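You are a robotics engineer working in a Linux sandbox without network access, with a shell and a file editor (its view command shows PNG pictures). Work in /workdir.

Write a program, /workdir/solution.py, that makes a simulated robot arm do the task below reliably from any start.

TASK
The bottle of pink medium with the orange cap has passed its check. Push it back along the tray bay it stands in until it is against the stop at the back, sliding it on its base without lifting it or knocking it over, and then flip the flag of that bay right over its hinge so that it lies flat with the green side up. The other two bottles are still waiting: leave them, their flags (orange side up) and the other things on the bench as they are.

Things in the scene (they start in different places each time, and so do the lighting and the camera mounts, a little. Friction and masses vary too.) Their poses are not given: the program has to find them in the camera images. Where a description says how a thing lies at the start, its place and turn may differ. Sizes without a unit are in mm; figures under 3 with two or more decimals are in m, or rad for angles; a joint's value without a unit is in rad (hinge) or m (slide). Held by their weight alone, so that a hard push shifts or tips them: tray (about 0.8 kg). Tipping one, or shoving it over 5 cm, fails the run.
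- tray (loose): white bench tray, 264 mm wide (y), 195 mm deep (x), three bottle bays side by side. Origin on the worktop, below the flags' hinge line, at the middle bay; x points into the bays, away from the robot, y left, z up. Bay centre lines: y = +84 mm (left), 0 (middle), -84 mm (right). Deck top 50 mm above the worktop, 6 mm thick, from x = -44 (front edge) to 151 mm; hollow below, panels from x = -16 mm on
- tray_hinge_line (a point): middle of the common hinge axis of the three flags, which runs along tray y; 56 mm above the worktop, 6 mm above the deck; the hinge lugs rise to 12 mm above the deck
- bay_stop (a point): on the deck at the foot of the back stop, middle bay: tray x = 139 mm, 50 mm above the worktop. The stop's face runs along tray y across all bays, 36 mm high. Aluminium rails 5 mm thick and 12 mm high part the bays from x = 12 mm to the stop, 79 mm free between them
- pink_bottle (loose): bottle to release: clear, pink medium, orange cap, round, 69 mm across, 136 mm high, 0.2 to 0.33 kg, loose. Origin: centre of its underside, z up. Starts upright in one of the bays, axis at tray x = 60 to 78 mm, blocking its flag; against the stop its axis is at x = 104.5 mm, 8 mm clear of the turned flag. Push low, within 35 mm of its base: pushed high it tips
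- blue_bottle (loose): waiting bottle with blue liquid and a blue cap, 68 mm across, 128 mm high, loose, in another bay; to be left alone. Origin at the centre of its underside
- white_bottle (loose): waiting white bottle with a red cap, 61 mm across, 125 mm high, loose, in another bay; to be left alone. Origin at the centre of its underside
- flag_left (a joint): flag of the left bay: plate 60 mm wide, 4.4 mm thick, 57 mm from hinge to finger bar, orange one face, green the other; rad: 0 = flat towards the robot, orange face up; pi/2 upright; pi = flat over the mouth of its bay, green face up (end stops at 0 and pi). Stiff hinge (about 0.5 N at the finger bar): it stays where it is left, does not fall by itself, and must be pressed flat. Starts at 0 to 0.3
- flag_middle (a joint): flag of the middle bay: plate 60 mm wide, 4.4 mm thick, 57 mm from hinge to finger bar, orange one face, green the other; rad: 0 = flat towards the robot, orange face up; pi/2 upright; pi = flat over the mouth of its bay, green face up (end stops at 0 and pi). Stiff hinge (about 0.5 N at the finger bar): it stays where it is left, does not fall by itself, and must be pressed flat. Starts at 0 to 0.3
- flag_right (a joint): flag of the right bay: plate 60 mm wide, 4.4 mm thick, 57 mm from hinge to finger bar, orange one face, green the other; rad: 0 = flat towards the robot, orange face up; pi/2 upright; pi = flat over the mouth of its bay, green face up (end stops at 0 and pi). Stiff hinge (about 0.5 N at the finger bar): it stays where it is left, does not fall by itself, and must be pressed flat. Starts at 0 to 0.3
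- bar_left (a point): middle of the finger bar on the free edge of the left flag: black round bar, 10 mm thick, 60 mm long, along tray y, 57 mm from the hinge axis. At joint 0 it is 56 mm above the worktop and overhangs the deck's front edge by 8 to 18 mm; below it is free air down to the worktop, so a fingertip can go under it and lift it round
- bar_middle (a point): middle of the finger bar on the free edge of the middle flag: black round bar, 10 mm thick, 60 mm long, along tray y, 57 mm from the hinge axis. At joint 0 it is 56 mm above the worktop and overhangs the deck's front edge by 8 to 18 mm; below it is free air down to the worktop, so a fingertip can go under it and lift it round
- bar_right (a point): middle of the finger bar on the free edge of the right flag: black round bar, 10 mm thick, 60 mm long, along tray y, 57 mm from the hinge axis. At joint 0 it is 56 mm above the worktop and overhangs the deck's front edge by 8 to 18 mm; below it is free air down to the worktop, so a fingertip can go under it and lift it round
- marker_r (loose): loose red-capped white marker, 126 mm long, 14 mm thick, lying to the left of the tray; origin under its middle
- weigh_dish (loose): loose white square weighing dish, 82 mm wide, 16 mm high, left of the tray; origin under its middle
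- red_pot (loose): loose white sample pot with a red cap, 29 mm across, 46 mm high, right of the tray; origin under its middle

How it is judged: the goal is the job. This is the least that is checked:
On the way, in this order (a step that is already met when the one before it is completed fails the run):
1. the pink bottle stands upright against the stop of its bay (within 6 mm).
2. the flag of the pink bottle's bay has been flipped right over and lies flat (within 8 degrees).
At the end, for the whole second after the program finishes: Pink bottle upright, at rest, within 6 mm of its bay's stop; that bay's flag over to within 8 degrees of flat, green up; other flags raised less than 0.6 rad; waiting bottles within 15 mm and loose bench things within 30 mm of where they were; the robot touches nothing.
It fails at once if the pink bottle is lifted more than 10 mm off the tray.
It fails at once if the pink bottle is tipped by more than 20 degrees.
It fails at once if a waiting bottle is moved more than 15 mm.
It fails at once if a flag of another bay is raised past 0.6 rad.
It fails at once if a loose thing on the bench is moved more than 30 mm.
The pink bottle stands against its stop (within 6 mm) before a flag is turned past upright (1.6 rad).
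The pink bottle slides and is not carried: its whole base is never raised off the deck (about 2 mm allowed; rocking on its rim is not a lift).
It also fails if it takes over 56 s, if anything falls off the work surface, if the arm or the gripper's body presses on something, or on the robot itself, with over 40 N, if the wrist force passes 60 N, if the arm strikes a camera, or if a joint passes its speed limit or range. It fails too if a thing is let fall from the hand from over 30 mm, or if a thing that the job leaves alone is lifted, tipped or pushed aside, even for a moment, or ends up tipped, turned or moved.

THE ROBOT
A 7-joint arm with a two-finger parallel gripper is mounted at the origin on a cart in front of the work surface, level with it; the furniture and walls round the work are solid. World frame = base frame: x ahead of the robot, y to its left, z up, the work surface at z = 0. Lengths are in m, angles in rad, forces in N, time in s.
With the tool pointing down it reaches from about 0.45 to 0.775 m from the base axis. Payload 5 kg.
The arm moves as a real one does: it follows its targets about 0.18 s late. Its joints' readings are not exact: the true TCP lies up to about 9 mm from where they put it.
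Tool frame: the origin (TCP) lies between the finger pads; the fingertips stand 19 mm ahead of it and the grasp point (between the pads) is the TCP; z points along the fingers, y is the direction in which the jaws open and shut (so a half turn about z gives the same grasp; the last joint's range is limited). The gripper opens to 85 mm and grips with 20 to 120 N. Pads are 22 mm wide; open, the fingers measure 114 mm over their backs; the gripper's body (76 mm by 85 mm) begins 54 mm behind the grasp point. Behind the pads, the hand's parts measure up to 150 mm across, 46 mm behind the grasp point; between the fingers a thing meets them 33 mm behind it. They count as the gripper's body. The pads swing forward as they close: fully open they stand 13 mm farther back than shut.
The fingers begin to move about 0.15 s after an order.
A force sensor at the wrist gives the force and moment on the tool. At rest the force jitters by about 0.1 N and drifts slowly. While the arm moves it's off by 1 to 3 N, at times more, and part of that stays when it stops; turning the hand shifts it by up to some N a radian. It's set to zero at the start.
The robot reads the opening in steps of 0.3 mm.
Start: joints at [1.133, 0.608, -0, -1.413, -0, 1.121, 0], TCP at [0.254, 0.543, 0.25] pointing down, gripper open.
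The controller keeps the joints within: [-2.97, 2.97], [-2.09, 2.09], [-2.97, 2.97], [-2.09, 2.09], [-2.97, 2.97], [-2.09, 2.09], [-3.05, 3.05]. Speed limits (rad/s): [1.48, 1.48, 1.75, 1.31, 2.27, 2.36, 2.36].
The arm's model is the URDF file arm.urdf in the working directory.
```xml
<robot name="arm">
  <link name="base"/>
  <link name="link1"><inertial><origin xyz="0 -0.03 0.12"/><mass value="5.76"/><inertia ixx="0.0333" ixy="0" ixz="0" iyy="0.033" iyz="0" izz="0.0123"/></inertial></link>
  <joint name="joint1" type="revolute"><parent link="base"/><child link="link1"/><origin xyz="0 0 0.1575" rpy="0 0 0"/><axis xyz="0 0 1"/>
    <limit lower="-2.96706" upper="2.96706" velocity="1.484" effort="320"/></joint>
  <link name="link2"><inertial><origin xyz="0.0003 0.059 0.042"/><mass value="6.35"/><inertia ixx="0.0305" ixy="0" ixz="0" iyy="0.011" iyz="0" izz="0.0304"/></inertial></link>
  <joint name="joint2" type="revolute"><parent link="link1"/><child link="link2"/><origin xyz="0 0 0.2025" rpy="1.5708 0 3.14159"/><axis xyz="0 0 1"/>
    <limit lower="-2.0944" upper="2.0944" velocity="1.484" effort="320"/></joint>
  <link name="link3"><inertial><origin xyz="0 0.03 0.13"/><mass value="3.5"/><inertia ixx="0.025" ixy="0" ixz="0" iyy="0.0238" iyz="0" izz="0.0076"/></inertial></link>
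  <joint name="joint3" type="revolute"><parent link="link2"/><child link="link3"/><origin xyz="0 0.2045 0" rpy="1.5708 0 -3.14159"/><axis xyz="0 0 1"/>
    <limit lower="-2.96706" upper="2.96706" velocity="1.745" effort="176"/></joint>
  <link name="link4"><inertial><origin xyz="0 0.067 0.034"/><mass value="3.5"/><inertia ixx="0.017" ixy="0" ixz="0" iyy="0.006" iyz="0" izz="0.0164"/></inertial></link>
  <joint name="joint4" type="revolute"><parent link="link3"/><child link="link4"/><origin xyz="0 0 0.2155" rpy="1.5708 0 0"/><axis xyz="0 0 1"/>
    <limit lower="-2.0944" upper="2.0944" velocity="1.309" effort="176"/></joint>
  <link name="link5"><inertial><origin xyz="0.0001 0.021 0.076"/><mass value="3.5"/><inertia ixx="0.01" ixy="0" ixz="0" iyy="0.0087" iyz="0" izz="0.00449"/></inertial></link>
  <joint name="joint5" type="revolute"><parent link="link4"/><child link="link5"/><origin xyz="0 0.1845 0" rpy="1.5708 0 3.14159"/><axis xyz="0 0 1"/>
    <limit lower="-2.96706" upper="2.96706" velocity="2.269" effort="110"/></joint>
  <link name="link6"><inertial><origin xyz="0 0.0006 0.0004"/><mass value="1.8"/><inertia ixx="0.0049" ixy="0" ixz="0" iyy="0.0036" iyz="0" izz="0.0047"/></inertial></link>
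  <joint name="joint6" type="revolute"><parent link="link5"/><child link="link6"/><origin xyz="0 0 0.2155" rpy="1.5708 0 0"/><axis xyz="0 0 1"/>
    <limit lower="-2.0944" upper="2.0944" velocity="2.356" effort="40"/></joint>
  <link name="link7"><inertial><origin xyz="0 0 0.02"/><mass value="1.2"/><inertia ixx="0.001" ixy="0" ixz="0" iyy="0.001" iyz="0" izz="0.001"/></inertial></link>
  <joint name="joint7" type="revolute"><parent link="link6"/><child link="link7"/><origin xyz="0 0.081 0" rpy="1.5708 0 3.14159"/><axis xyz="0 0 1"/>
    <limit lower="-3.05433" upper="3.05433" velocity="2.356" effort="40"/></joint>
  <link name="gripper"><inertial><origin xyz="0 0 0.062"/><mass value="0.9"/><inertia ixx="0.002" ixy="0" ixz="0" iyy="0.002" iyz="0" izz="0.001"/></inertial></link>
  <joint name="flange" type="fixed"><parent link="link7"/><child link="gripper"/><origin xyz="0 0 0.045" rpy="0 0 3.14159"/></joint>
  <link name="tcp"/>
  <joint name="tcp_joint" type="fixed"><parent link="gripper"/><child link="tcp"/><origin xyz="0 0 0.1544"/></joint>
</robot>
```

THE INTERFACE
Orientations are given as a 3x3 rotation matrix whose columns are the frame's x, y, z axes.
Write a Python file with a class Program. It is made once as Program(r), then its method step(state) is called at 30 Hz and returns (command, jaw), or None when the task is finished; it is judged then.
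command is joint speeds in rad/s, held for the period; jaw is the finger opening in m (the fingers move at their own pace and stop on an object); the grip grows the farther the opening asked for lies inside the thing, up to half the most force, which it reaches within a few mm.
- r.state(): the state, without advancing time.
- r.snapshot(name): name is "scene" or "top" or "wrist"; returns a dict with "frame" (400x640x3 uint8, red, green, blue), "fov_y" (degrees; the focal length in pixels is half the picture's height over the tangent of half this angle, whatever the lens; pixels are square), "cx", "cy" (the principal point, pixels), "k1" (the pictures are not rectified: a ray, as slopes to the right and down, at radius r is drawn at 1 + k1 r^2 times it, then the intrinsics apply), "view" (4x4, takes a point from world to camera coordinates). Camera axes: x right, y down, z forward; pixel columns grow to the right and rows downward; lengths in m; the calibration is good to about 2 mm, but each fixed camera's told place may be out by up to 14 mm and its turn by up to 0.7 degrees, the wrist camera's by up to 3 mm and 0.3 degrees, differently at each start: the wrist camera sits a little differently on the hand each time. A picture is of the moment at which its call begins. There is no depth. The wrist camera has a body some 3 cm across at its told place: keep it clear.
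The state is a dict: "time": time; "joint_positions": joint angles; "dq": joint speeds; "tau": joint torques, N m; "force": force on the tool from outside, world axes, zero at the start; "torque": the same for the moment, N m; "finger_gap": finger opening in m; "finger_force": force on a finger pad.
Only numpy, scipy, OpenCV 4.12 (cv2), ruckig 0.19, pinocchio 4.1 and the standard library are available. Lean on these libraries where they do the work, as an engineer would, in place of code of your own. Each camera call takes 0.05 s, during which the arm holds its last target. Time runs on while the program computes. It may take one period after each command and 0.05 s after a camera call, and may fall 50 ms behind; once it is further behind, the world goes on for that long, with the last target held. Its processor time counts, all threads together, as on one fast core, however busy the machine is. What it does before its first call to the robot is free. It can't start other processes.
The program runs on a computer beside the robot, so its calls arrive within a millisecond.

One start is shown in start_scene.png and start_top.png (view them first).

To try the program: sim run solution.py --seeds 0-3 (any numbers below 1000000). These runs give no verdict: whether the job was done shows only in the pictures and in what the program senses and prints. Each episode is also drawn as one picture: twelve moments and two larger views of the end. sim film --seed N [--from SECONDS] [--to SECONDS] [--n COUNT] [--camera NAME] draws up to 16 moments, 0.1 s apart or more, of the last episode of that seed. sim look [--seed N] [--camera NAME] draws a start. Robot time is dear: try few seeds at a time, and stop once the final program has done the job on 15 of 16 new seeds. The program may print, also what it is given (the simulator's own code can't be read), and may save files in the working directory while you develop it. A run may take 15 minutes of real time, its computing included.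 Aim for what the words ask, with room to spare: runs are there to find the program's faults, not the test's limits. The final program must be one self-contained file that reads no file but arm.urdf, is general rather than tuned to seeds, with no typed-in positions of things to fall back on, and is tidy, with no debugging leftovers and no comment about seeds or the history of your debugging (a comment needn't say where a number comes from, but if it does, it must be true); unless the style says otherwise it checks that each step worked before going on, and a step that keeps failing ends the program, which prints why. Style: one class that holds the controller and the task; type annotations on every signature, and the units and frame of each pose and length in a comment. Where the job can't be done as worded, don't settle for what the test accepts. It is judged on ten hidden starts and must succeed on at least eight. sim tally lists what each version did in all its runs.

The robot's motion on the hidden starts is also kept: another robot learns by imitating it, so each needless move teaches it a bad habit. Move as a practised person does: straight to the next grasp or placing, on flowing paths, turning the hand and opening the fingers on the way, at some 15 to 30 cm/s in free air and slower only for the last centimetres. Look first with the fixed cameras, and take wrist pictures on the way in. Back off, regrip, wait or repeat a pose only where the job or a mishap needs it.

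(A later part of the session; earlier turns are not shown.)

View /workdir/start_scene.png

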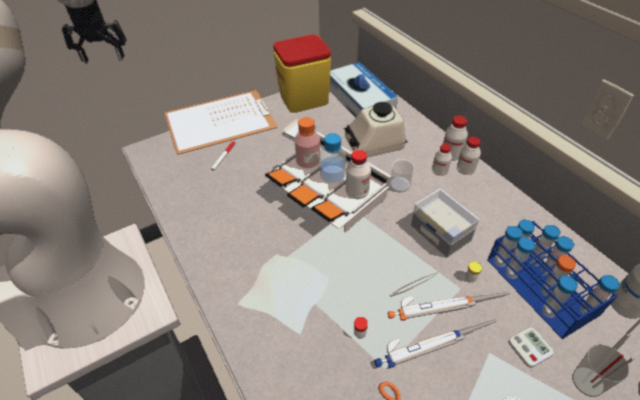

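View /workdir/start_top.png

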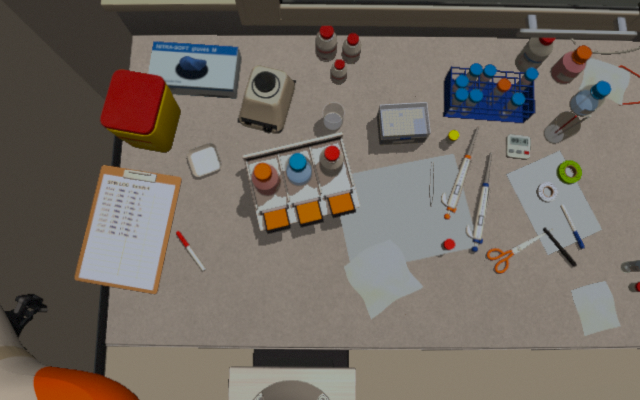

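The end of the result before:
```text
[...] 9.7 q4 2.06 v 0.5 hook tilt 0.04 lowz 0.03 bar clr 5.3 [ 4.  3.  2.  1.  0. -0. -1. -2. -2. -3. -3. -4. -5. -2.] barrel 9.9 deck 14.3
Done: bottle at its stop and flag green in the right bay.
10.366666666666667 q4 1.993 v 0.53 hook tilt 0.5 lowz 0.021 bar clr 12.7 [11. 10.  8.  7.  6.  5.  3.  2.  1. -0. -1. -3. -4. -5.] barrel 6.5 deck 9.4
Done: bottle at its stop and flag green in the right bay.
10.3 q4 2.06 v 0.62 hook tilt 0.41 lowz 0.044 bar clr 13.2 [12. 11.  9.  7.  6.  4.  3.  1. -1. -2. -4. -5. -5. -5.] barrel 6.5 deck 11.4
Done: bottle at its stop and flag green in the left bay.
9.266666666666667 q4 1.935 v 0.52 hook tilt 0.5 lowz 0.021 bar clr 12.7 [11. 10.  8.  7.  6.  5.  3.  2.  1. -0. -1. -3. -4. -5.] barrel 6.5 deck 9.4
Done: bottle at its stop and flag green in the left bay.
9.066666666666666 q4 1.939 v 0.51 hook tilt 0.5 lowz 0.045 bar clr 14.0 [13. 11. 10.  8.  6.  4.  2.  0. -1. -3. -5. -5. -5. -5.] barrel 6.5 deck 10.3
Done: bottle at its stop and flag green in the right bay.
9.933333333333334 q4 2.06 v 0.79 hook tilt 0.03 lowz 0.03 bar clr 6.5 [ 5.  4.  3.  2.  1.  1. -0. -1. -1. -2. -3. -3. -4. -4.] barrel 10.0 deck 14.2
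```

```bash
cd /workdir; cat solution.py logger.txt > dev.py; sim run dev.py --seeds 0-1
cat > show.py <<'E'
import pickle,sys,numpy as np,solution as S
np.set_printoptions(precision=1,suppress=True,linewidth=200,floatmode='fixed')
d=pickle.load(open(sys.argv[1],'rb'));T=d['fits'][0][1];R=S.Program.heading(T[3])
for l in d['log'][70:]:
    b=lambda p:((p[:3]-T[:3])@R-[0,S.BAY_Y[d['bay']],0])*1e3
    print(f"{l['time']:.2f}",b(l['pose']),f"{l['pose'][4]:.2f}",l['force']@R)
for a,b in d['fits']: print(a*1e3,None if b is None else b*1e3)
print(max(l['cpu'] for l in d['log']))
E
```

```text
seed 0: ran (11.72 s)
  peaks (forces smoothed over 0.04 s; joint_speed as a share of its limit): {'wrist_N': 12.56, 'joint_speed': 0.53}
  printed:
    Done: bottle at its stop and flag green in the middle bay.
    log 52488
seed 1: ran (11.12 s)
  peaks (forces smoothed over 0.04 s; joint_speed as a share of its limit): {'wrist_N': 13.95, 'joint_speed': 0.53}
  printed:
    Done: bottle at its stop and flag green in the left bay.
    log 13146
seed 0 drawn, picture: /workdir/pics/film_10_0.png
seed 1 drawn, picture: /workdir/pics/film_10_1.png
2 run
```

View /workdir/pics/film_10_0.png

```bash
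cd /workdir; python3 show.py data/r52488.pkl > /tmp/a; python3 show.py data/r13146.pkl > /tmp/b; paste /tmp/a /tmp/b | tr -s ' '; sim tally
```

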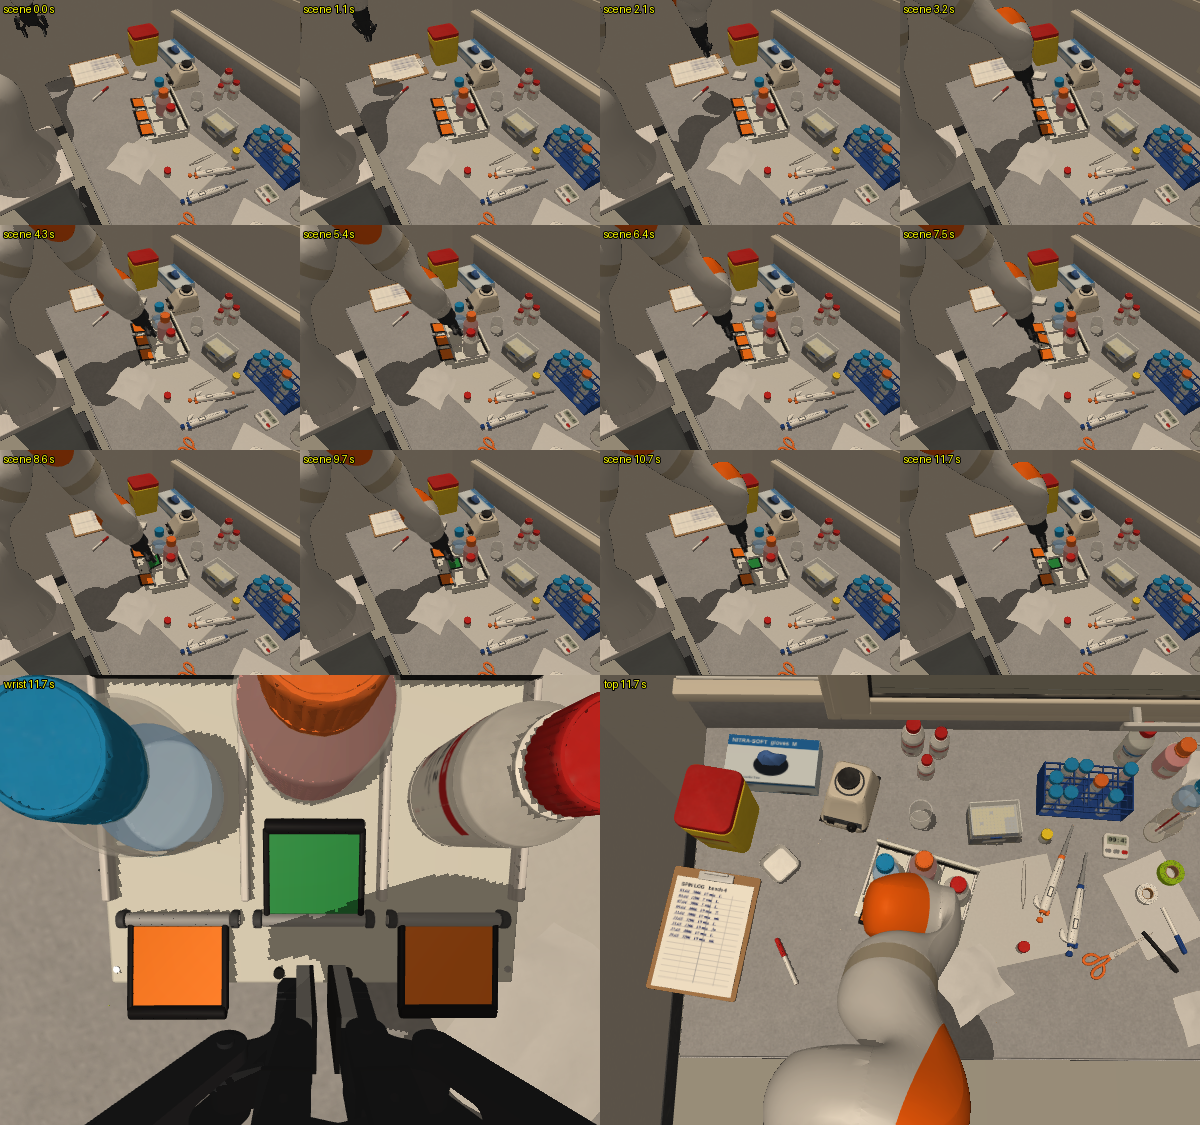

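```text
2.38 [-94.5 218.3 204.8] 0.16 [ 0.1 -1.0 -0.8]	2.38 [-61.1 54.3 173.3] 0.16 [-0.0 -0.5 1.1]
2.42 [-92.0 209.9 204.2] 0.16 [0.8 0.5 0.0]	2.42 [-61.1 48.2 169.2] 0.16 [-0.7 -2.0 1.5]
2.45 [-89.6 201.5 203.5] 0.16 [ 0.0 0.9 -0.4]	2.50 [-60.6 36.1 158.1] 0.16 [ 0.7 -1.1 -1.2]
2.48 [-87.3 193.0 202.7] 0.16 [ 0.0 -0.5 -0.3]	2.53 [-60.3 32.7 154.4] 0.16 [-0.5 0.0 -0.5]
2.52 [-85.1 184.5 202.1] 0.17 [-0.2 -0.8 -0.4]	2.57 [-60.0 30.1 151.0] 0.16 [-0.2 -0.2 -0.9]
2.55 [-83.0 176.0 201.2] 0.17 [ 0.3 -0.1 0.1]	2.60 [-59.3 27.8 147.8] 0.16 [-0.8 0.5 0.6]
2.58 [-81.0 167.4 200.4] 0.17 [ 0.1 -0.2 0.4]	2.63 [-58.3 25.8 144.4] 0.16 [-0.4 0.1 1.0]
2.62 [-79.1 158.8 199.5] 0.17 [ 0.4 -0.4 -0.2]	2.67 [-56.8 23.8 140.9] 0.16 [-0.6 0.3 1.9]
2.65 [-77.2 150.2 198.5] 0.17 [ 0.9 -0.0 0.3]	2.70 [-54.7 21.9 137.2] 0.17 [-0.9 -0.7 1.6]
2.68 [-75.3 141.5 197.6] 0.18 [ 0.2 -0.1 -0.8]	2.73 [-52.0 19.9 133.2] 0.18 [-1.3 -0.2 1.6]
2.72 [-73.5 132.9 196.5] 0.18 [ 0.4 1.9 -1.4]	2.77 [-48.7 18.0 129.0] 0.19 [-1.6 0.6 1.6]
2.75 [-71.7 124.3 195.3] 0.18 [ 0.9 1.4 -1.2]	2.80 [-44.8 16.0 124.5] 0.20 [-1.2 -0.1 2.1]
2.78 [-69.9 115.6 194.0] 0.18 [ 2.0 0.5 -1.7]	2.83 [-40.2 13.9 119.8] 0.21 [-0.4 -0.1 0.9]
2.82 [-68.2 107.0 192.6] 0.18 [0.6 0.4 0.2]	2.87 [-35.3 11.9 115.1] 0.23 [-0.1 1.1 0.1]
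2.85 [-66.5 98.3 191.0] 0.18 [ 1.2 -1.1 1.2]	2.90 [-29.8 9.9 110.3] 0.25 [-1.0 0.7 0.1]
2.88 [-64.8 89.8 189.3] 0.19 [ 1.0 -1.4 0.8]	2.93 [-24.2 8.0 105.7] 0.27 [-1.1 0.2 1.0]
2.92 [-63.1 81.1 187.3] 0.19 [1.8 0.2 0.2]	2.97 [-18.5 6.3 101.3] 0.29 [-1.4 0.2 -0.2]
2.95 [-61.3 72.6 185.2] 0.19 [1.1 0.0 1.4]	3.00 [-13.0 4.7 97.2] 0.31 [-1.4 -0.3 -1.0]
2.98 [-59.6 64.1 182.6] 0.19 [ 0.8 -1.8 1.2]	3.03 [-7.7 3.3 93.5] 0.32 [ 0.4 -0.8 -1.1]
3.02 [-58.0 55.9 179.7] 0.19 [ 0.3 -3.4 2.2]	3.07 [-2.6 2.0 90.2] 0.34 [-0.9 -0.2 -1.2]
3.05 [-56.4 48.2 176.5] 0.19 [ 0.7 -2.4 1.9]	3.10 [ 2.1 0.9 87.4] 0.36 [-0.2 -0.5 -1.2]
3.08 [-55.0 41.0 173.0] 0.19 [0.9 0.4 1.6]	3.13 [ 6.5 0.1 84.9] 0.38 [-0.9 0.1 -0.2]
3.12 [-53.5 34.4 169.2] 0.20 [ 1.1 -1.1 0.0]	3.17 [10.3 -0.6 82.9] 0.39 [-0.1 -0.0 -0.8]
3.20 [-50.4 21.3 158.9] 0.20 [ 0.7 -2.8 -1.4]	3.20 [13.7 -1.1 81.3] 0.40 [ 1.1 -0.4 -2.0]
3.23 [-49.6 17.6 155.4] 0.20 [ 1.3 -2.1 -1.1]	3.23 [16.6 -1.6 80.0] 0.41 [ 0.6 0.1 -2.0]
3.27 [-48.8 14.7 152.3] 0.20 [ 0.8 -1.2 0.6]	3.27 [19.1 -1.8 79.1] 0.42 [-0.0 0.2 -1.2]
3.30 [-47.9 12.4 149.4] 0.20 [ 0.7 -1.3 0.1]	3.30 [21.3 -2.0 78.5] 0.43 [-0.4 0.3 -0.7]
3.33 [-46.7 10.4 146.4] 0.20 [ 0.9 -1.1 0.0]	3.33 [23.3 -2.2 78.0] 0.44 [-0.9 0.3 -1.2]
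3.37 [-45.2 8.6 143.2] 0.21 [ 0.5 -2.0 0.7]	3.37 [25.1 -2.3 77.7] 0.44 [-0.9 0.2 -0.8]
3.40 [-43.3 7.2 139.7] 0.22 [-0.1 -1.4 1.5]	3.40 [26.8 -2.3 77.4] 0.45 [-0.3 -0.4 0.0]
3.43 [-41.0 6.0 136.0] 0.23 [-0.0 -0.6 1.9]	3.43 [28.4 -2.4 77.3] 0.46 [-0.1 -0.0 0.2]
3.47 [-38.3 5.1 132.0] 0.24 [-0.0 -0.6 1.0]	3.47 [30.0 -2.4 77.2] 0.46 [-0.4 0.2 0.1]
3.50 [-34.9 4.2 127.6] 0.25 [0.6 0.1 0.0]	3.50 [31.5 -2.5 77.1] 0.46 [-2.2 0.3 -0.2]
3.53 [-31.1 3.5 123.0] 0.27 [ 0.9 -0.2 -0.7]	3.53 [33.0 -2.4 77.0] 0.47 [-2.7 0.5 0.3]
3.57 [-26.7 2.8 118.1] 0.29 [ 0.5 -2.1 0.5]	3.57 [34.6 -2.4 77.0] 0.47 [-2.0 0.2 -0.2]
3.60 [-22.0 2.4 113.2] 0.31 [-0.9 -0.7 -1.2]	3.60 [36.1 -2.5 77.0] 0.48 [-1.6 -0.0 -0.1]
3.63 [-17.0 2.2 108.3] 0.33 [-0.9 -1.1 -1.9]	3.63 [37.6 -2.5 77.0] 0.48 [-1.4 -0.1 0.3]
3.67 [-11.9 1.9 103.7] 0.35 [-0.4 -0.8 -0.7]	3.67 [39.3 -2.5 77.0] 0.48 [-2.2 0.4 0.8]
3.70 [-6.8 1.8 99.3] 0.38 [ 0.4 -1.1 -0.1]	3.70 [40.8 -2.4 77.0] 0.49 [-1.9 -0.1 0.3]
3.73 [-1.9 1.7 95.3] 0.40 [ 0.2 -0.5 -0.6]	3.73 [42.4 -2.5 77.0] 0.49 [-1.5 0.3 0.7]
3.77 [ 2.9 1.7 91.8] 0.41 [ 0.9 -0.9 -0.2]	3.77 [44.0 -2.5 77.0] 0.49 [-1.5 0.6 0.5]
3.80 [ 7.2 1.7 88.7] 0.43 [ 1.0 -0.7 -0.3]	3.80 [45.7 -2.5 77.0] 0.49 [-1.2 0.0 1.0]
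3.83 [11.3 1.7 86.0] 0.44 [ 1.1 -0.5 -0.4]	3.83 [47.3 -2.5 77.0] 0.49 [-1.8 0.3 0.7]
3.87 [15.0 1.7 83.7] 0.46 [ 0.9 0.1 -1.3]	3.87 [48.9 -2.6 77.0] 0.49 [-2.1 0.2 0.6]
3.90 [18.4 1.8 81.9] 0.47 [ 0.9 -0.7 -1.9]	3.90 [50.5 -2.5 77.0] 0.50 [-2.3 0.4 1.1]
3.93 [21.3 1.9 80.5] 0.47 [-0.4 -0.0 -1.6]	3.93 [52.2 -2.5 77.0] 0.50 [-2.4 0.4 0.3]
3.97 [23.9 1.9 79.4] 0.48 [ 0.1 -0.5 -1.0]	3.97 [53.9 -2.6 77.0] 0.50 [-1.8 0.3 -0.1]
4.00 [26.2 1.8 78.7] 0.49 [-0.6 -0.1 -0.5]	4.00 [55.6 -2.5 77.0] 0.50 [-1.9 0.4 0.6]
4.03 [28.4 1.9 78.2] 0.49 [-0.3 -0.1 0.2]	4.03 [57.2 -2.5 77.0] 0.50 [-1.8 0.7 0.8]
4.07 [30.4 1.9 77.8] 0.49 [ 0.4 -0.5 0.7]	4.07 [58.9 -2.5 77.0] 0.50 [-1.1 0.6 1.1]
4.10 [32.3 2.0 77.5] 0.49 [ 0.6 -0.6 -0.1]	4.10 [60.5 -2.5 77.0] 0.50 [-1.5 0.4 0.6]
4.13 [34.1 2.0 77.4] 0.50 [ 0.9 -1.6 -0.0]	4.13 [61.9 -2.5 77.0] 0.50 [-0.9 0.1 1.0]
4.17 [36.0 2.0 77.3] 0.50 [ 0.3 -1.1 0.1]	4.17 [63.1 -2.5 77.0] 0.50 [-1.3 0.2 1.0]
4.20 [37.7 1.9 77.1] 0.50 [ 0.4 -0.6 1.0]	4.20 [64.1 -2.5 77.0] 0.50 [-1.4 -0.2 1.1]
4.23 [39.4 2.0 77.1] 0.50 [-0.3 -0.9 1.2]	4.23 [64.9 -2.5 77.0] 0.50 [-1.3 -0.4 0.9]
4.27 [41.1 2.0 77.0] 0.50 [-0.3 -0.8 1.4]	4.27 [65.5 -2.5 77.0] 0.50 [-1.2 -0.1 1.1]
4.30 [42.8 2.0 77.0] 0.50 [-0.4 -0.5 1.3]	4.30 [66.1 -2.5 77.0] 0.50 [-1.4 0.2 1.0]
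4.33 [44.5 2.0 77.0] 0.50 [-1.1 -0.5 1.0]	4.33 [66.6 -2.5 77.0] 0.50 [-1.7 0.2 1.3]
4.37 [46.2 2.0 77.0] 0.50 [-1.3 -0.4 0.6]	4.37 [67.0 -2.5 77.0] 0.50 [-1.6 0.0 1.5]
4.40 [47.9 1.9 77.0] 0.50 [-1.4 -0.3 1.1]	4.40 [67.5 -2.5 77.0] 0.50 [-1.9 0.3 1.4]
4.43 [49.6 2.0 77.0] 0.50 [-1.2 -0.3 1.1]	4.43 [67.9 -2.5 77.0] 0.50 [-1.8 0.0 1.2]
4.47 [51.2 2.0 77.0] 0.50 [-0.8 0.1 0.7]	4.47 [68.2 -2.5 77.0] 0.50 [-1.7 0.2 0.9]
4.50 [52.9 1.9 77.0] 0.50 [-0.6 -0.3 1.1]	4.50 [68.6 -2.5 77.0] 0.50 [-1.6 0.2 1.5]
4.53 [54.6 1.9 77.0] 0.50 [-0.6 0.2 0.9]	4.53 [68.9 -2.5 77.0] 0.50 [-1.6 0.1 1.1]
4.57 [56.3 2.0 77.0] 0.50 [-0.3 -0.1 0.7]	4.57 [69.3 -2.5 77.0] 0.50 [-1.5 0.1 1.1]
4.60 [57.9 2.0 77.0] 0.50 [-0.5 0.0 1.2]	4.60 [69.6 -2.5 77.0] 0.50 [-1.5 -0.1 1.3]
4.63 [59.5 1.9 77.0] 0.50 [-0.3 -0.1 1.1]	4.63 [70.0 -2.5 77.0] 0.50 [-3.0 0.1 2.2]
4.67 [61.1 2.0 77.0] 0.50 [-0.1 -1.0 0.5]	4.67 [70.2 -2.5 76.9] 0.50 [-6.1 -0.2 4.0]
4.70 [62.4 2.0 77.0] 0.50 [-0.3 -0.7 1.3]	4.70 [70.4 -2.5 76.9] 0.50 [-9.1 -0.1 6.3]
4.73 [63.5 2.0 77.0] 0.50 [ 0.1 -0.6 1.5]	4.73 [70.6 -2.4 76.9] 0.50 [-10.2 0.1 8.0]
4.77 [64.4 2.0 77.0] 0.50 [-0.6 -1.0 1.1]	4.77 [70.4 -2.5 76.9] 0.50 [-6.5 0.1 5.3]
4.80 [65.1 2.0 77.0] 0.50 [-0.5 -0.5 0.8]	4.80 [70.0 -2.5 77.0] 0.50 [-2.2 0.0 1.7]
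4.83 [65.8 2.0 77.0] 0.50 [-0.5 -0.4 0.9]	4.83 [69.4 -2.4 77.3] 0.50 [ 0.5 0.1 -0.1]
4.87 [66.3 1.9 77.0] 0.50 [-0.4 -0.6 1.2]	4.87 [68.3 -2.4 77.6] 0.50 [ 1.0 0.1 -0.2]
4.90 [66.8 1.9 77.0] 0.50 [-0.4 -0.4 1.2]	4.90 [66.7 -2.3 78.1] 0.50 [ 0.7 0.2 -0.3]
4.93 [67.2 1.9 77.0] 0.50 [-0.5 0.1 1.1]	4.93 [64.6 -2.2 78.7] 0.50 [ 0.5 0.0 -0.5]
4.97 [67.6 1.9 77.0] 0.50 [-0.6 -0.3 1.3]	4.97 [61.8 -2.1 79.4] 0.50 [ 0.4 -0.9 -0.4]
5.00 [68.0 2.0 77.0] 0.50 [-0.7 -0.5 1.2]	5.00 [58.3 -1.9 80.3] 0.50 [-0.3 -0.4 0.2]
5.03 [68.4 2.0 77.0] 0.50 [-0.7 -0.5 1.0]	5.03 [54.3 -1.7 81.3] 0.50 [-0.5 -0.2 0.0]
5.07 [68.7 2.0 76.9] 0.50 [-0.6 -0.6 0.9]	5.07 [49.9 -1.6 82.3] 0.49 [-1.0 -0.1 -0.4]
5.10 [69.1 1.9 77.0] 0.50 [-1.0 -0.5 0.8]	5.10 [45.1 -1.5 83.4] 0.48 [-0.1 0.5 -0.7]
5.13 [69.4 2.0 77.0] 0.50 [-1.1 -0.7 0.7]	5.13 [40.0 -1.3 84.3] 0.47 [ 0.4 0.1 -0.2]
5.17 [69.7 1.9 76.9] 0.50 [-0.9 -1.2 0.9]	5.17 [34.6 -1.1 85.4] 0.46 [-0.8 -0.3 0.1]
5.20 [70.1 1.9 77.0] 0.50 [-0.8 -0.9 0.9]	5.20 [28.9 -0.9 86.3] 0.44 [-0.6 0.4 -0.1]
5.23 [70.4 2.0 76.9] 0.50 [-0.6 -0.8 1.4]	5.23 [22.7 -0.7 87.2] 0.43 [ 0.8 1.5 -0.9]
5.27 [70.8 2.0 77.0] 0.50 [-0.4 -0.8 1.3]	5.27 [16.2 -0.6 88.0] 0.40 [ 0.4 0.1 -1.4]
5.30 [71.1 2.0 76.9] 0.50 [-2.4 -0.4 2.2]	5.30 [ 9.4 -0.5 88.7] 0.38 [-0.8 -0.6 0.7]
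5.33 [71.3 2.0 76.9] 0.50 [-5.2 -0.5 3.9]	5.33 [ 2.5 -0.4 89.3] 0.36 [-1.1 -0.3 0.2]
5.37 [71.5 1.9 76.8] 0.50 [-8.2 -0.3 6.5]	5.37 [-4.8 -0.3 89.6] 0.33 [-0.7 -0.3 -0.1]
5.40 [71.6 1.9 76.8] 0.50 [-9.6 -0.2 7.6]	5.40 [-12.1 -0.2 89.8] 0.31 [-1.1 -0.5 -0.6]
5.43 [71.5 2.0 76.9] 0.50 [-5.9 0.1 5.1]	5.43 [-19.4 -0.2 89.9] 0.28 [-0.0 -0.2 -1.0]
5.47 [71.1 2.0 77.0] 0.50 [-1.8 -0.2 1.5]	5.47 [-26.5 -0.1 89.8] 0.26 [-0.7 0.2 0.4]
5.50 [70.4 1.9 77.2] 0.50 [ 0.8 -0.7 -0.2]	5.50 [-33.3 -0.0 89.5] 0.24 [-1.0 -0.6 0.8]
5.53 [69.4 1.9 77.6] 0.50 [ 1.6 -0.5 0.1]	5.53 [-39.6 -0.1 89.2] 0.22 [ 0.1 -0.1 1.2]
5.57 [67.9 1.8 78.1] 0.50 [ 1.3 -0.9 0.2]	5.57 [-45.5 -0.1 88.5] 0.20 [1.8 0.2 1.7]
5.60 [65.7 1.7 78.8] 0.50 [ 1.3 -0.3 0.1]	5.60 [-50.8 0.0 87.6] 0.18 [-0.5 1.1 0.0]
5.63 [62.9 1.7 79.6] 0.50 [ 0.8 -0.1 -0.2]	5.63 [-55.4 -0.0 86.5] 0.16 [0.2 0.9 0.9]
5.67 [59.5 1.5 80.6] 0.50 [2.6 0.0 0.6]	5.67 [-59.4 -0.0 85.0] 0.15 [-0.5 -0.5 0.7]
5.70 [55.4 1.4 81.8] 0.50 [ 1.8 -0.7 0.5]	5.70 [-62.8 -0.0 83.0] 0.14 [-1.2 -0.1 0.4]
5.73 [50.6 1.3 83.0] 0.50 [ 2.5 -0.6 1.3]	5.73 [-65.7 0.0 80.5] 0.13 [-0.8 1.3 1.2]
5.77 [45.3 1.2 84.3] 0.50 [ 1.6 -0.8 0.3]	5.77 [-68.0 0.0 77.4] 0.12 [-0.5 0.6 1.2]
5.80 [39.8 1.0 85.6] 0.50 [ 0.8 -0.4 0.3]	5.80 [-69.8 -0.0 73.5] 0.11 [-0.3 0.1 1.2]
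5.83 [34.2 0.9 86.7] 0.49 [ 0.7 -1.0 -0.4]	5.83 [-71.2 -0.0 69.0] 0.11 [-0.3 0.1 1.6]
5.87 [28.5 0.7 87.7] 0.49 [ 0.6 -1.4 0.1]	5.87 [-72.0 -0.0 63.8] 0.10 [-0.2 0.0 1.0]
5.90 [22.9 0.7 88.7] 0.48 [ 0.4 -2.0 1.0]	5.90 [-72.5 -0.1 58.2] 0.10 [-1.1 0.9 0.1]
5.93 [17.0 0.5 89.5] 0.46 [1.3 0.5 1.1]	5.93 [-72.4 -0.0 52.6] 0.10 [-0.4 0.2 -0.5]
5.97 [10.9 0.4 90.2] 0.45 [1.7 0.1 1.8]	5.97 [-72.0 -0.0 47.2] 0.10 [-1.9 0.2 -1.1]
6.00 [ 4.6 0.3 90.7] 0.43 [1.4 0.9 1.2]	6.00 [-71.2 -0.0 42.2] 0.11 [-1.8 -0.7 -0.4]
6.03 [-2.1 0.2 91.2] 0.41 [ 0.8 -0.3 0.8]	6.03 [-70.2 -0.0 37.8] 0.11 [-0.6 -0.8 -0.2]
6.07 [-8.9 0.2 91.4] 0.39 [0.1 0.6 1.2]	6.07 [-68.9 -0.0 34.2] 0.12 [ 0.0 -0.7 -0.2]
6.10 [-15.9 0.1 91.5] 0.36 [0.7 0.5 1.2]	6.10 [-67.5 0.0 31.4] 0.12 [-0.4 0.6 -1.4]
6.13 [-22.7 0.1 91.5] 0.34 [-0.5 -0.9 0.8]	6.13 [-66.1 -0.0 29.4] 0.13 [ 0.3 0.5 -1.6]
6.17 [-29.5 0.1 91.3] 0.32 [-0.5 -1.2 1.6]	6.17 [-64.8 0.0 28.2] 0.13 [-0.3 -0.1 -1.6]
6.20 [-35.9 0.0 90.9] 0.30 [-0.1 -0.6 1.3]	6.20 [-63.6 0.0 27.7] 0.14 [-0.5 0.8 -1.2]
6.23 [-41.9 -0.0 90.3] 0.28 [-0.9 -1.3 1.2]	6.23 [-62.6 0.0 28.0] 0.14 [-0.3 0.9 -1.2]
6.27 [-47.4 -0.0 89.6] 0.26 [-1.1 -1.5 0.9]	6.27 [-61.7 0.0 28.8] 0.14 [-0.4 0.4 -0.5]
6.30 [-52.2 0.0 88.5] 0.24 [-0.8 -1.8 1.0]	6.30 [-61.1 0.0 30.2] 0.14 [-0.1 0.1 -1.3]
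6.33 [-56.5 -0.0 87.1] 0.23 [-0.7 -1.3 1.9]	6.33 [-60.4 -0.0 31.8] 0.15 [-0.6 0.4 -1.2]
6.37 [-60.1 -0.0 85.3] 0.21 [-0.3 -1.0 1.0]	6.37 [-59.9 0.0 33.7] 0.15 [-2.3 0.3 -1.4]
6.40 [-63.2 -0.0 83.1] 0.20 [-0.2 -0.5 0.8]	6.40 [-59.6 0.0 35.8] 0.15 [-4.4 0.8 -0.2]
6.43 [-65.8 -0.0 80.1] 0.19 [-0.6 -0.7 1.0]	6.43 [-59.4 0.0 37.9] 0.15 [-4.3 0.6 -0.2]
6.47 [-67.8 -0.0 76.6] 0.19 [-0.5 -1.1 1.7]	6.47 [-59.1 0.0 40.2] 0.15 [-4.9 0.1 -0.8]
6.50 [-69.4 0.0 72.3] 0.18 [-1.1 -1.1 1.3]	6.50 [-58.7 0.0 42.6] 0.15 [-3.9 -0.4 -0.7]
6.53 [-70.5 0.0 67.3] 0.18 [-0.8 -1.7 1.6]	6.53 [-58.3 0.0 45.0] 0.15 [-2.3 0.6 -0.5]
6.57 [-71.1 0.0 61.7] 0.17 [-0.7 -1.8 0.4]	6.57 [-57.9 0.0 47.4] 0.15 [-0.7 0.9 -0.8]
6.60 [-71.3 0.0 55.8] 0.17 [-0.1 -1.2 -0.2]	6.60 [-57.3 -0.0 50.0] 0.15 [-0.6 0.3 -1.6]
6.63 [-71.0 0.0 50.1] 0.17 [-0.1 -0.4 -0.3]	6.63 [-56.8 -0.0 52.8] 0.16 [-0.6 -0.2 -0.9]
6.67 [-70.4 -0.0 44.6] 0.18 [ 1.5 -0.2 -0.9]	6.67 [-56.2 0.0 55.8] 0.16 [-1.4 -0.3 -0.4]
6.70 [-69.5 0.0 39.6] 0.18 [ 1.8 0.0 -0.2]	6.70 [-55.3 0.0 59.0] 0.16 [-2.5 -1.2 -0.2]
6.73 [-68.2 -0.0 35.3] 0.19 [ 0.1 -1.0 -1.0]	6.73 [-54.4 -0.0 62.2] 0.16 [-1.5 -1.0 0.0]
6.77 [-66.7 0.0 31.7] 0.19 [ 0.3 -0.8 -1.9]	6.77 [-53.1 0.0 65.5] 0.17 [-1.1 -0.3 -0.1]
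6.80 [-65.2 -0.0 29.0] 0.20 [ 0.1 -0.8 -1.7]	6.80 [-51.7 0.0 68.8] 0.17 [-1.2 0.9 -2.0]
6.83 [-63.7 -0.0 27.0] 0.20 [ 0.8 -0.6 -1.1]	6.83 [-50.1 0.0 72.0] 0.18 [-1.0 0.7 -2.3]
6.87 [-62.3 -0.0 25.9] 0.21 [ 0.4 -0.1 -0.7]	6.87 [-48.3 0.0 75.1] 0.18 [ 0.2 0.5 -0.5]
6.90 [-61.1 -0.0 25.6] 0.21 [ 0.0 -0.5 -0.2]	6.90 [-46.3 -0.0 78.1] 0.19 [-0.8 -0.0 -0.9]
6.93 [-60.2 -0.1 25.9] 0.22 [ 0.4 -0.2 -0.6]	6.93 [-44.2 -0.0 81.0] 0.20 [-1.9 0.7 -0.4]
6.97 [-59.3 -0.0 26.8] 0.22 [ 0.3 -0.5 -0.8]	6.97 [-41.9 0.0 83.7] 0.21 [-1.6 0.9 0.5]
7.00 [-58.7 -0.0 28.2] 0.22 [ 0.3 -0.2 -0.6]	7.00 [-39.5 0.0 86.2] 0.22 [-1.1 -0.0 -0.4]
7.03 [-58.1 -0.1 29.9] 0.22 [ 1.1 -1.0 -0.5]	7.03 [-36.9 -0.0 88.5] 0.23 [-0.6 0.1 -0.4]
7.07 [-57.6 -0.0 31.9] 0.22 [ 0.1 -0.5 0.0]	7.07 [-34.3 0.0 90.7] 0.23 [-0.6 -0.6 -0.3]
7.10 [-57.2 -0.0 34.0] 0.23 [0.5 0.1 0.2]	7.10 [-31.6 0.0 92.7] 0.24 [-1.2 0.8 -0.0]
7.13 [-56.9 -0.0 36.2] 0.23 [-1.5 -0.1 -0.0]	7.13 [-28.7 0.0 94.5] 0.25 [-1.1 1.4 0.5]
7.17 [-56.7 -0.0 38.5] 0.23 [-1.1 0.7 0.3]	7.17 [-25.8 0.0 96.1] 0.26 [-1.1 1.3 -0.6]
7.20 [-56.4 -0.0 40.8] 0.23 [-0.6 -0.1 -0.8]	7.20 [-22.8 0.0 97.5] 0.28 [-1.8 0.7 -0.2]
7.23 [-56.1 -0.0 43.3] 0.23 [-0.1 0.6 -1.1]	7.23 [-19.7 0.0 98.8] 0.29 [-1.5 -0.5 -0.1]
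7.27 [-55.8 -0.0 45.7] 0.23 [-0.6 0.1 -1.1]	7.27 [-16.6 -0.0 99.9] 0.30 [-1.4 -0.9 0.4]
7.30 [-55.5 0.0 48.3] 0.23 [-0.0 -0.5 -1.5]	7.30 [-13.5 0.0 100.7] 0.31 [-1.6 -1.0 0.0]
7.33 [-55.1 -0.0 51.1] 0.23 [ 0.3 -0.6 -1.3]	7.33 [-10.3 -0.0 101.4] 0.32 [-1.7 -0.1 1.1]
7.37 [-54.6 -0.0 54.2] 0.23 [ 0.1 0.0 -0.8]	7.37 [ -7.0 -0.0 101.9] 0.33 [-2.0 -0.1 1.3]
7.40 [-53.8 -0.0 57.4] 0.23 [-0.4 -0.1 0.1]	7.40 [ -3.8 -0.0 102.2] 0.34 [-1.4 -0.6 0.6]
7.43 [-52.9 -0.1 60.6] 0.24 [-0.5 0.2 -0.7]	7.43 [ -0.6 0.0 102.2] 0.35 [-0.9 0.1 1.1]
7.47 [-51.7 -0.0 64.0] 0.24 [-0.7 0.2 -0.6]	7.47 [ 2.6 0.0 102.1] 0.36 [-0.6 -0.7 2.0]
7.50 [-50.4 -0.0 67.4] 0.25 [-0.3 -0.1 -0.1]	7.50 [ 5.9 0.0 101.7] 0.38 [-1.0 -0.4 2.2]
7.53 [-48.8 -0.0 70.6] 0.25 [-0.1 0.4 -0.5]	7.53 [ 9.1 0.0 101.1] 0.39 [-1.2 -0.2 1.0]
7.57 [-47.1 -0.0 73.8] 0.26 [ 0.1 0.2 -1.0]	7.57 [ 12.2 -0.0 100.2] 0.40 [-1.6 -0.2 1.0]
7.60 [-45.1 -0.0 76.9] 0.26 [-0.1 -0.0 -0.9]	7.60 [15.3 -0.0 99.1] 0.41 [-0.8 0.1 0.9]
7.63 [-43.1 -0.1 79.8] 0.27 [-0.5 -0.3 -0.6]	7.63 [18.4 -0.0 97.8] 0.42 [-1.2 -0.0 1.4]
7.67 [-40.9 -0.0 82.5] 0.28 [-0.9 -0.3 -1.1]	7.67 [21.3 -0.1 96.1] 0.43 [-1.3 -1.4 1.3]
7.70 [-38.5 -0.1 85.1] 0.29 [-0.4 0.1 -0.9]	7.70 [24.2 -0.0 94.3] 0.44 [-0.9 -0.5 1.7]
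7.73 [-36.0 -0.0 87.5] 0.30 [-0.8 0.5 -0.1]	7.73 [26.9 -0.0 92.1] 0.45 [-1.0 -0.4 2.5]
7.77 [-33.4 -0.0 89.7] 0.31 [-0.6 0.0 -0.1]	7.77 [29.5 -0.1 89.7] 0.46 [-0.4 -0.9 2.2]
7.80 [-30.8 -0.0 91.7] 0.32 [ 0.0 0.4 -0.1]	7.80 [31.8 -0.0 87.1] 0.46 [-0.9 -0.1 2.1]
7.83 [-27.9 -0.1 93.6] 0.33 [-0.1 0.3 -0.1]	7.83 [33.8 -0.1 84.5] 0.47 [-0.7 1.0 1.5]
7.87 [-25.0 -0.1 95.3] 0.34 [-0.0 -0.0 0.7]	7.87 [35.6 -0.0 81.9] 0.47 [-0.3 0.3 -0.1]
7.90 [-22.1 -0.0 96.8] 0.35 [-0.8 0.7 1.3]	7.90 [36.9 -0.0 79.6] 0.48 [-0.0 0.0 0.1]
7.93 [-19.0 -0.1 98.1] 0.36 [-1.2 1.1 1.5]	7.93 [38.0 0.0 77.7] 0.48 [ 0.0 -0.5 0.7]
7.97 [-16.0 -0.1 99.2] 0.37 [-0.7 -0.3 1.1]	7.97 [38.9 0.0 76.3] 0.48 [1.0 0.0 0.8]
8.00 [-12.9 -0.1 100.1] 0.38 [-1.2 -0.8 0.9]	8.00 [39.4 0.0 75.0] 0.48 [0.3 0.4 1.0]
8.03 [ -9.7 -0.1 100.9] 0.39 [-0.4 -0.8 0.3]	8.03 [39.9 0.0 74.1] 0.48 [0.1 0.6 0.7]
8.07 [ -6.5 -0.0 101.5] 0.40 [-1.2 0.4 0.8]	8.07 [40.1 0.0 73.3] 0.49 [-0.1 1.1 0.7]
8.10 [ -3.3 -0.0 101.8] 0.41 [-0.4 -0.1 1.2]	8.10 [40.3 -0.0 72.6] 0.49 [-0.0 0.4 1.2]
8.13 [ -0.0 -0.0 102.0] 0.42 [-0.9 -0.8 0.8]	8.13 [40.5 0.0 72.1] 0.49 [0.5 0.4 1.0]
8.17 [ 3.3 0.0 101.9] 0.44 [-1.4 -0.7 1.5]	8.17 [40.6 0.0 71.6] 0.49 [0.6 0.2 1.0]
8.20 [ 6.6 0.0 101.5] 0.45 [-1.4 -0.3 1.8]	8.20 [40.7 0.0 71.2] 0.49 [0.7 0.7 0.8]
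8.23 [ 10.0 -0.0 101.0] 0.46 [-0.7 -0.4 2.3]	8.23 [40.7 -0.0 70.8] 0.49 [0.5 0.6 0.7]
8.27 [ 13.3 -0.0 100.1] 0.46 [-0.1 -0.3 1.3]	8.27 [40.8 -0.0 70.4] 0.49 [0.2 0.3 0.8]
8.30 [16.7 -0.0 98.9] 0.47 [ 0.3 -0.6 1.7]	8.30 [40.8 -0.0 70.0] 0.49 [0.2 0.5 1.3]
8.33 [20.0 -0.1 97.4] 0.48 [ 0.5 -2.0 2.3]	8.33 [40.8 -0.0 69.7] 0.49 [0.3 0.1 1.1]
8.37 [23.2 -0.0 95.7] 0.48 [-0.1 -1.8 1.3]	8.37 [40.8 -0.0 69.3] 0.49 [0.1 0.1 1.2]
8.40 [26.2 0.1 93.5] 0.49 [ 0.2 -0.6 2.5]	8.40 [40.8 -0.0 69.0] 0.49 [0.7 0.0 1.1]
8.43 [29.2 0.0 91.2] 0.49 [-0.0 -1.3 1.6]	8.43 [40.9 0.0 68.6] 0.49 [0.6 0.3 0.9]
8.47 [31.9 0.0 88.6] 0.49 [ 0.2 -0.8 1.2]	8.47 [40.9 -0.0 68.3] 0.49 [0.5 0.1 0.7]
8.50 [34.2 0.0 85.9] 0.49 [ 1.0 -0.0 0.9]	8.50 [40.9 -0.0 68.0] 0.49 [0.7 0.1 0.9]
8.53 [36.2 0.0 83.2] 0.50 [0.9 0.4 0.1]	8.53 [40.9 -0.0 67.6] 0.49 [0.3 0.2 1.0]
8.57 [37.8 0.0 80.8] 0.50 [ 1.7 -0.3 -0.2]	8.57 [40.9 -0.1 67.4] 0.49 [0.3 0.2 0.8]
8.60 [39.0 0.0 78.7] 0.50 [ 1.5 -0.7 0.3]	8.60 [40.9 -0.1 67.0] 0.49 [0.4 0.6 0.7]
8.63 [40.0 -0.0 77.0] 0.50 [ 1.4 -1.1 -0.1]	8.63 [40.9 -0.1 66.7] 0.49 [0.4 0.4 1.0]
8.67 [40.7 -0.0 75.6] 0.50 [ 0.8 -0.7 0.2]	8.67 [40.9 -0.1 66.3] 0.49 [0.1 0.4 1.1]
8.70 [41.2 -0.0 74.6] 0.50 [ 0.6 -0.5 0.8]	8.70 [41.0 -0.1 66.1] 0.49 [-0.7 0.3 6.2]
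8.73 [41.4 -0.0 73.6] 0.50 [0.9 0.2 1.0]	8.73 [41.0 -0.1 65.8] 0.49 [-3.2 0.3 12.1]
8.77 [41.7 -0.0 72.9] 0.50 [0.9 0.1 0.5]	8.77 [41.1 -0.0 65.6] 0.49 [-5.1 0.5 16.4]
8.80 [41.9 -0.0 72.3] 0.50 [ 0.6 -0.1 0.7]	8.80 [41.0 -0.0 65.7] 0.49 [-3.9 0.7 12.1]
8.83 [42.0 -0.1 71.8] 0.50 [ 0.3 -0.4 0.7]	8.83 [40.9 -0.0 66.1] 0.49 [0.0 0.5 4.5]
8.87 [42.1 -0.0 71.4] 0.50 [ 0.3 -0.6 0.7]	8.87 [40.6 -0.1 66.5] 0.49 [-1.0 -0.1 -0.8]
8.90 [42.2 -0.1 71.0] 0.50 [ 0.7 -0.8 0.9]	8.90 [40.0 -0.1 67.3] 0.48 [-0.9 -0.0 -1.6]
8.93 [42.2 -0.1 70.6] 0.50 [ 0.4 -0.8 1.2]	8.93 [39.3 -0.0 68.5] 0.48 [-1.0 0.5 -1.9]
8.97 [42.3 -0.0 70.2] 0.50 [ 0.8 -1.2 1.5]	8.97 [38.4 -0.1 70.3] 0.47 [-0.6 -0.3 -1.6]
9.00 [42.3 -0.1 69.9] 0.50 [ 1.1 -0.9 1.4]	9.00 [37.2 -0.1 72.5] 0.46 [-0.5 -0.3 -1.8]
9.03 [42.3 -0.0 69.5] 0.50 [ 1.1 -1.0 1.7]	9.03 [35.8 -0.1 75.1] 0.46 [-0.4 -0.4 -1.9]
9.07 [42.3 -0.1 69.2] 0.50 [ 0.9 -1.0 1.1]	9.07 [34.1 -0.1 78.3] 0.44 [-0.2 0.0 -1.6]
9.10 [42.4 -0.0 68.8] 0.50 [ 0.9 -0.7 1.1]	9.10 [32.2 -0.1 82.0] 0.43 [-0.7 -0.5 -1.7]
9.13 [42.4 -0.0 68.5] 0.50 [ 1.2 -0.7 1.3]	9.13 [30.0 -0.1 86.3] 0.42 [-0.7 0.5 -0.8]
9.17 [42.4 -0.0 68.2] 0.50 [ 1.2 -0.6 1.1]	9.17 [27.5 -0.1 91.0] 0.40 [-0.5 0.2 -1.3]
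9.20 [42.4 -0.0 67.9] 0.50 [ 1.3 -0.7 1.0]	9.20 [24.9 -0.2 96.2] 0.38 [0.7 0.3 0.4]
9.23 [42.4 -0.0 67.5] 0.50 [ 1.0 -0.5 1.1]	9.23 [ 22.1 -0.2 101.5] 0.36 [ 0.5 -0.1 0.7]
9.27 [42.4 0.0 67.2] 0.50 [ 1.5 -0.4 1.4]	9.27 [ 19.4 -0.2 107.0] 0.34 [-0.1 0.6 -0.2]
9.30 [42.4 -0.0 66.9] 0.50 [ 0.6 -0.8 5.5]	9.30 [ 16.7 -0.2 112.3] 0.32 [0.9 0.7 0.5]
9.33 [42.5 0.0 66.7] 0.50 [-2.0 -0.8 11.3]	9.33 [ 14.1 -0.3 117.4] 0.30 [-0.5 -0.3 1.1]
9.37 [42.6 0.0 66.5] 0.50 [-3.7 -1.0 15.1]	9.37 [ 11.6 -0.2 122.2] 0.28 [-0.6 -0.8 0.9]
9.40 [42.5 -0.0 66.6] 0.50 [-2.5 -1.0 11.5]	9.40 [ 9.3 -0.2 126.5] 0.27 [-0.5 0.7 0.0]
9.43 [42.4 0.0 66.9] 0.50 [ 1.3 -0.6 4.2]	9.43 [ 7.3 -0.2 130.4] 0.25 [-0.2 0.4 1.6]
9.47 [42.0 0.0 67.3] 0.50 [ 0.5 -0.7 -0.6]	9.47 [ 5.5 -0.2 133.8] 0.24 [-0.4 0.9 0.8]
9.50 [41.4 -0.0 68.1] 0.49 [ 0.0 -0.4 -0.9]	9.50 [ 4.0 -0.2 136.6] 0.23 [-0.3 0.2 0.5]
9.53 [40.7 -0.0 69.2] 0.49 [ 0.8 -0.3 -1.3]	9.53 [ 2.8 -0.1 138.9] 0.22 [-0.7 0.6 0.8]
9.57 [39.8 0.0 70.8] 0.48 [ 0.8 -0.6 -0.9]	9.57 [ 1.8 -0.1 140.7] 0.22 [0.1 0.4 1.3]
9.60 [38.7 -0.0 73.0] 0.47 [ 1.7 -0.7 0.2]	9.60 [ 1.0 -0.2 142.1] 0.21 [-0.2 0.7 1.1]
9.63 [37.3 0.0 75.5] 0.46 [ 1.7 -0.6 -0.8]	9.63 [ 0.4 -0.2 143.0] 0.21 [-0.4 0.1 0.5]
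9.67 [35.6 -0.0 78.6] 0.45 [ 0.9 -1.0 -0.2]	9.67 [ 0.0 -0.1 143.7] 0.21 [ 0.1 -0.1 0.4]
9.70 [33.7 -0.0 82.2] 0.44 [ 0.6 0.0 -1.5]	[535.3 -3.8 0.0 276.5] [553.0 -20.4 4.7 260.5 57.8 63.3 0.0]
9.73 [31.5 -0.0 86.3] 0.42 [ 0.5 -0.5 -1.4]	[553.2 -20.3 4.7 260.5] [ 552.9 -21.3 4.0 262.0 3115.1 64.4 211.1]
9.77 [29.0 0.0 90.9] 0.40 [-0.1 0.2 -0.8]	0.010286140000000055
9.80 [26.3 0.0 96.0] 0.38 [ 0.3 -0.1 -0.0]	
9.83 [ 23.6 0.1 101.3] 0.36 [0.4 0.2 0.3]	
9.87 [ 20.7 0.1 106.7] 0.34 [ 0.0 -0.7 0.1]	
9.90 [ 18.0 0.1 112.0] 0.32 [-0.8 0.1 -0.1]	
9.93 [ 15.3 0.1 117.1] 0.30 [-0.7 0.2 -0.1]	
9.97 [ 12.7 0.1 121.8] 0.29 [-1.5 -0.2 -0.2]	
10.00 [ 10.4 0.1 126.2] 0.27 [0.1 0.9 0.3]	
10.03 [ 8.3 0.1 130.2] 0.26 [ 0.4 1.6 -0.1]	
10.07 [ 6.5 0.1 133.6] 0.24 [0.5 0.5 0.4]	
10.10 [ 4.9 0.0 136.4] 0.23 [ 1.2 -0.1 1.4]	
10.13 [ 3.6 0.0 138.8] 0.23 [ 1.0 0.3 -0.1]	
10.17 [ 2.5 0.0 140.6] 0.22 [-0.1 0.4 0.6]	
10.20 [ 1.8 -0.0 142.0] 0.21 [ 0.1 -0.1 0.3]	
10.23 [ 1.2 0.0 143.0] 0.21 [-0.3 -0.2 0.6]	
10.27 [ 0.7 -0.0 143.7] 0.21 [ 0.1 -0.6 0.1]	
[ 548.0 -76.3 0.0 -301.6] [ 548.4 -79.0 4.6 -296.5 169.3 83.8 103.3]	
[ 549.7 -79.4 4.6 -296.5] [ 548.2 -79.9 4.7 -295.5 163.9 3102.1 100.0]	
0.010998789999999925	
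version 1, probe.py: 6 runs, on seeds 0-5; peak wrist force 0 N, highest fall 0 mm, largest shift of a thing to be left alone 0 mm
version 2, probe2.py: 2 runs, on seeds 1,4; peak wrist force 2 N, highest fall 0 mm, largest shift of a thing to be left alone 0 mm
version 3, dev.py: 2 runs, on seeds 0-1; peak wrist force 14 N, highest fall 0 mm, largest shift of a thing to be left alone 0 mm
The program as it stands hasn't run.
```

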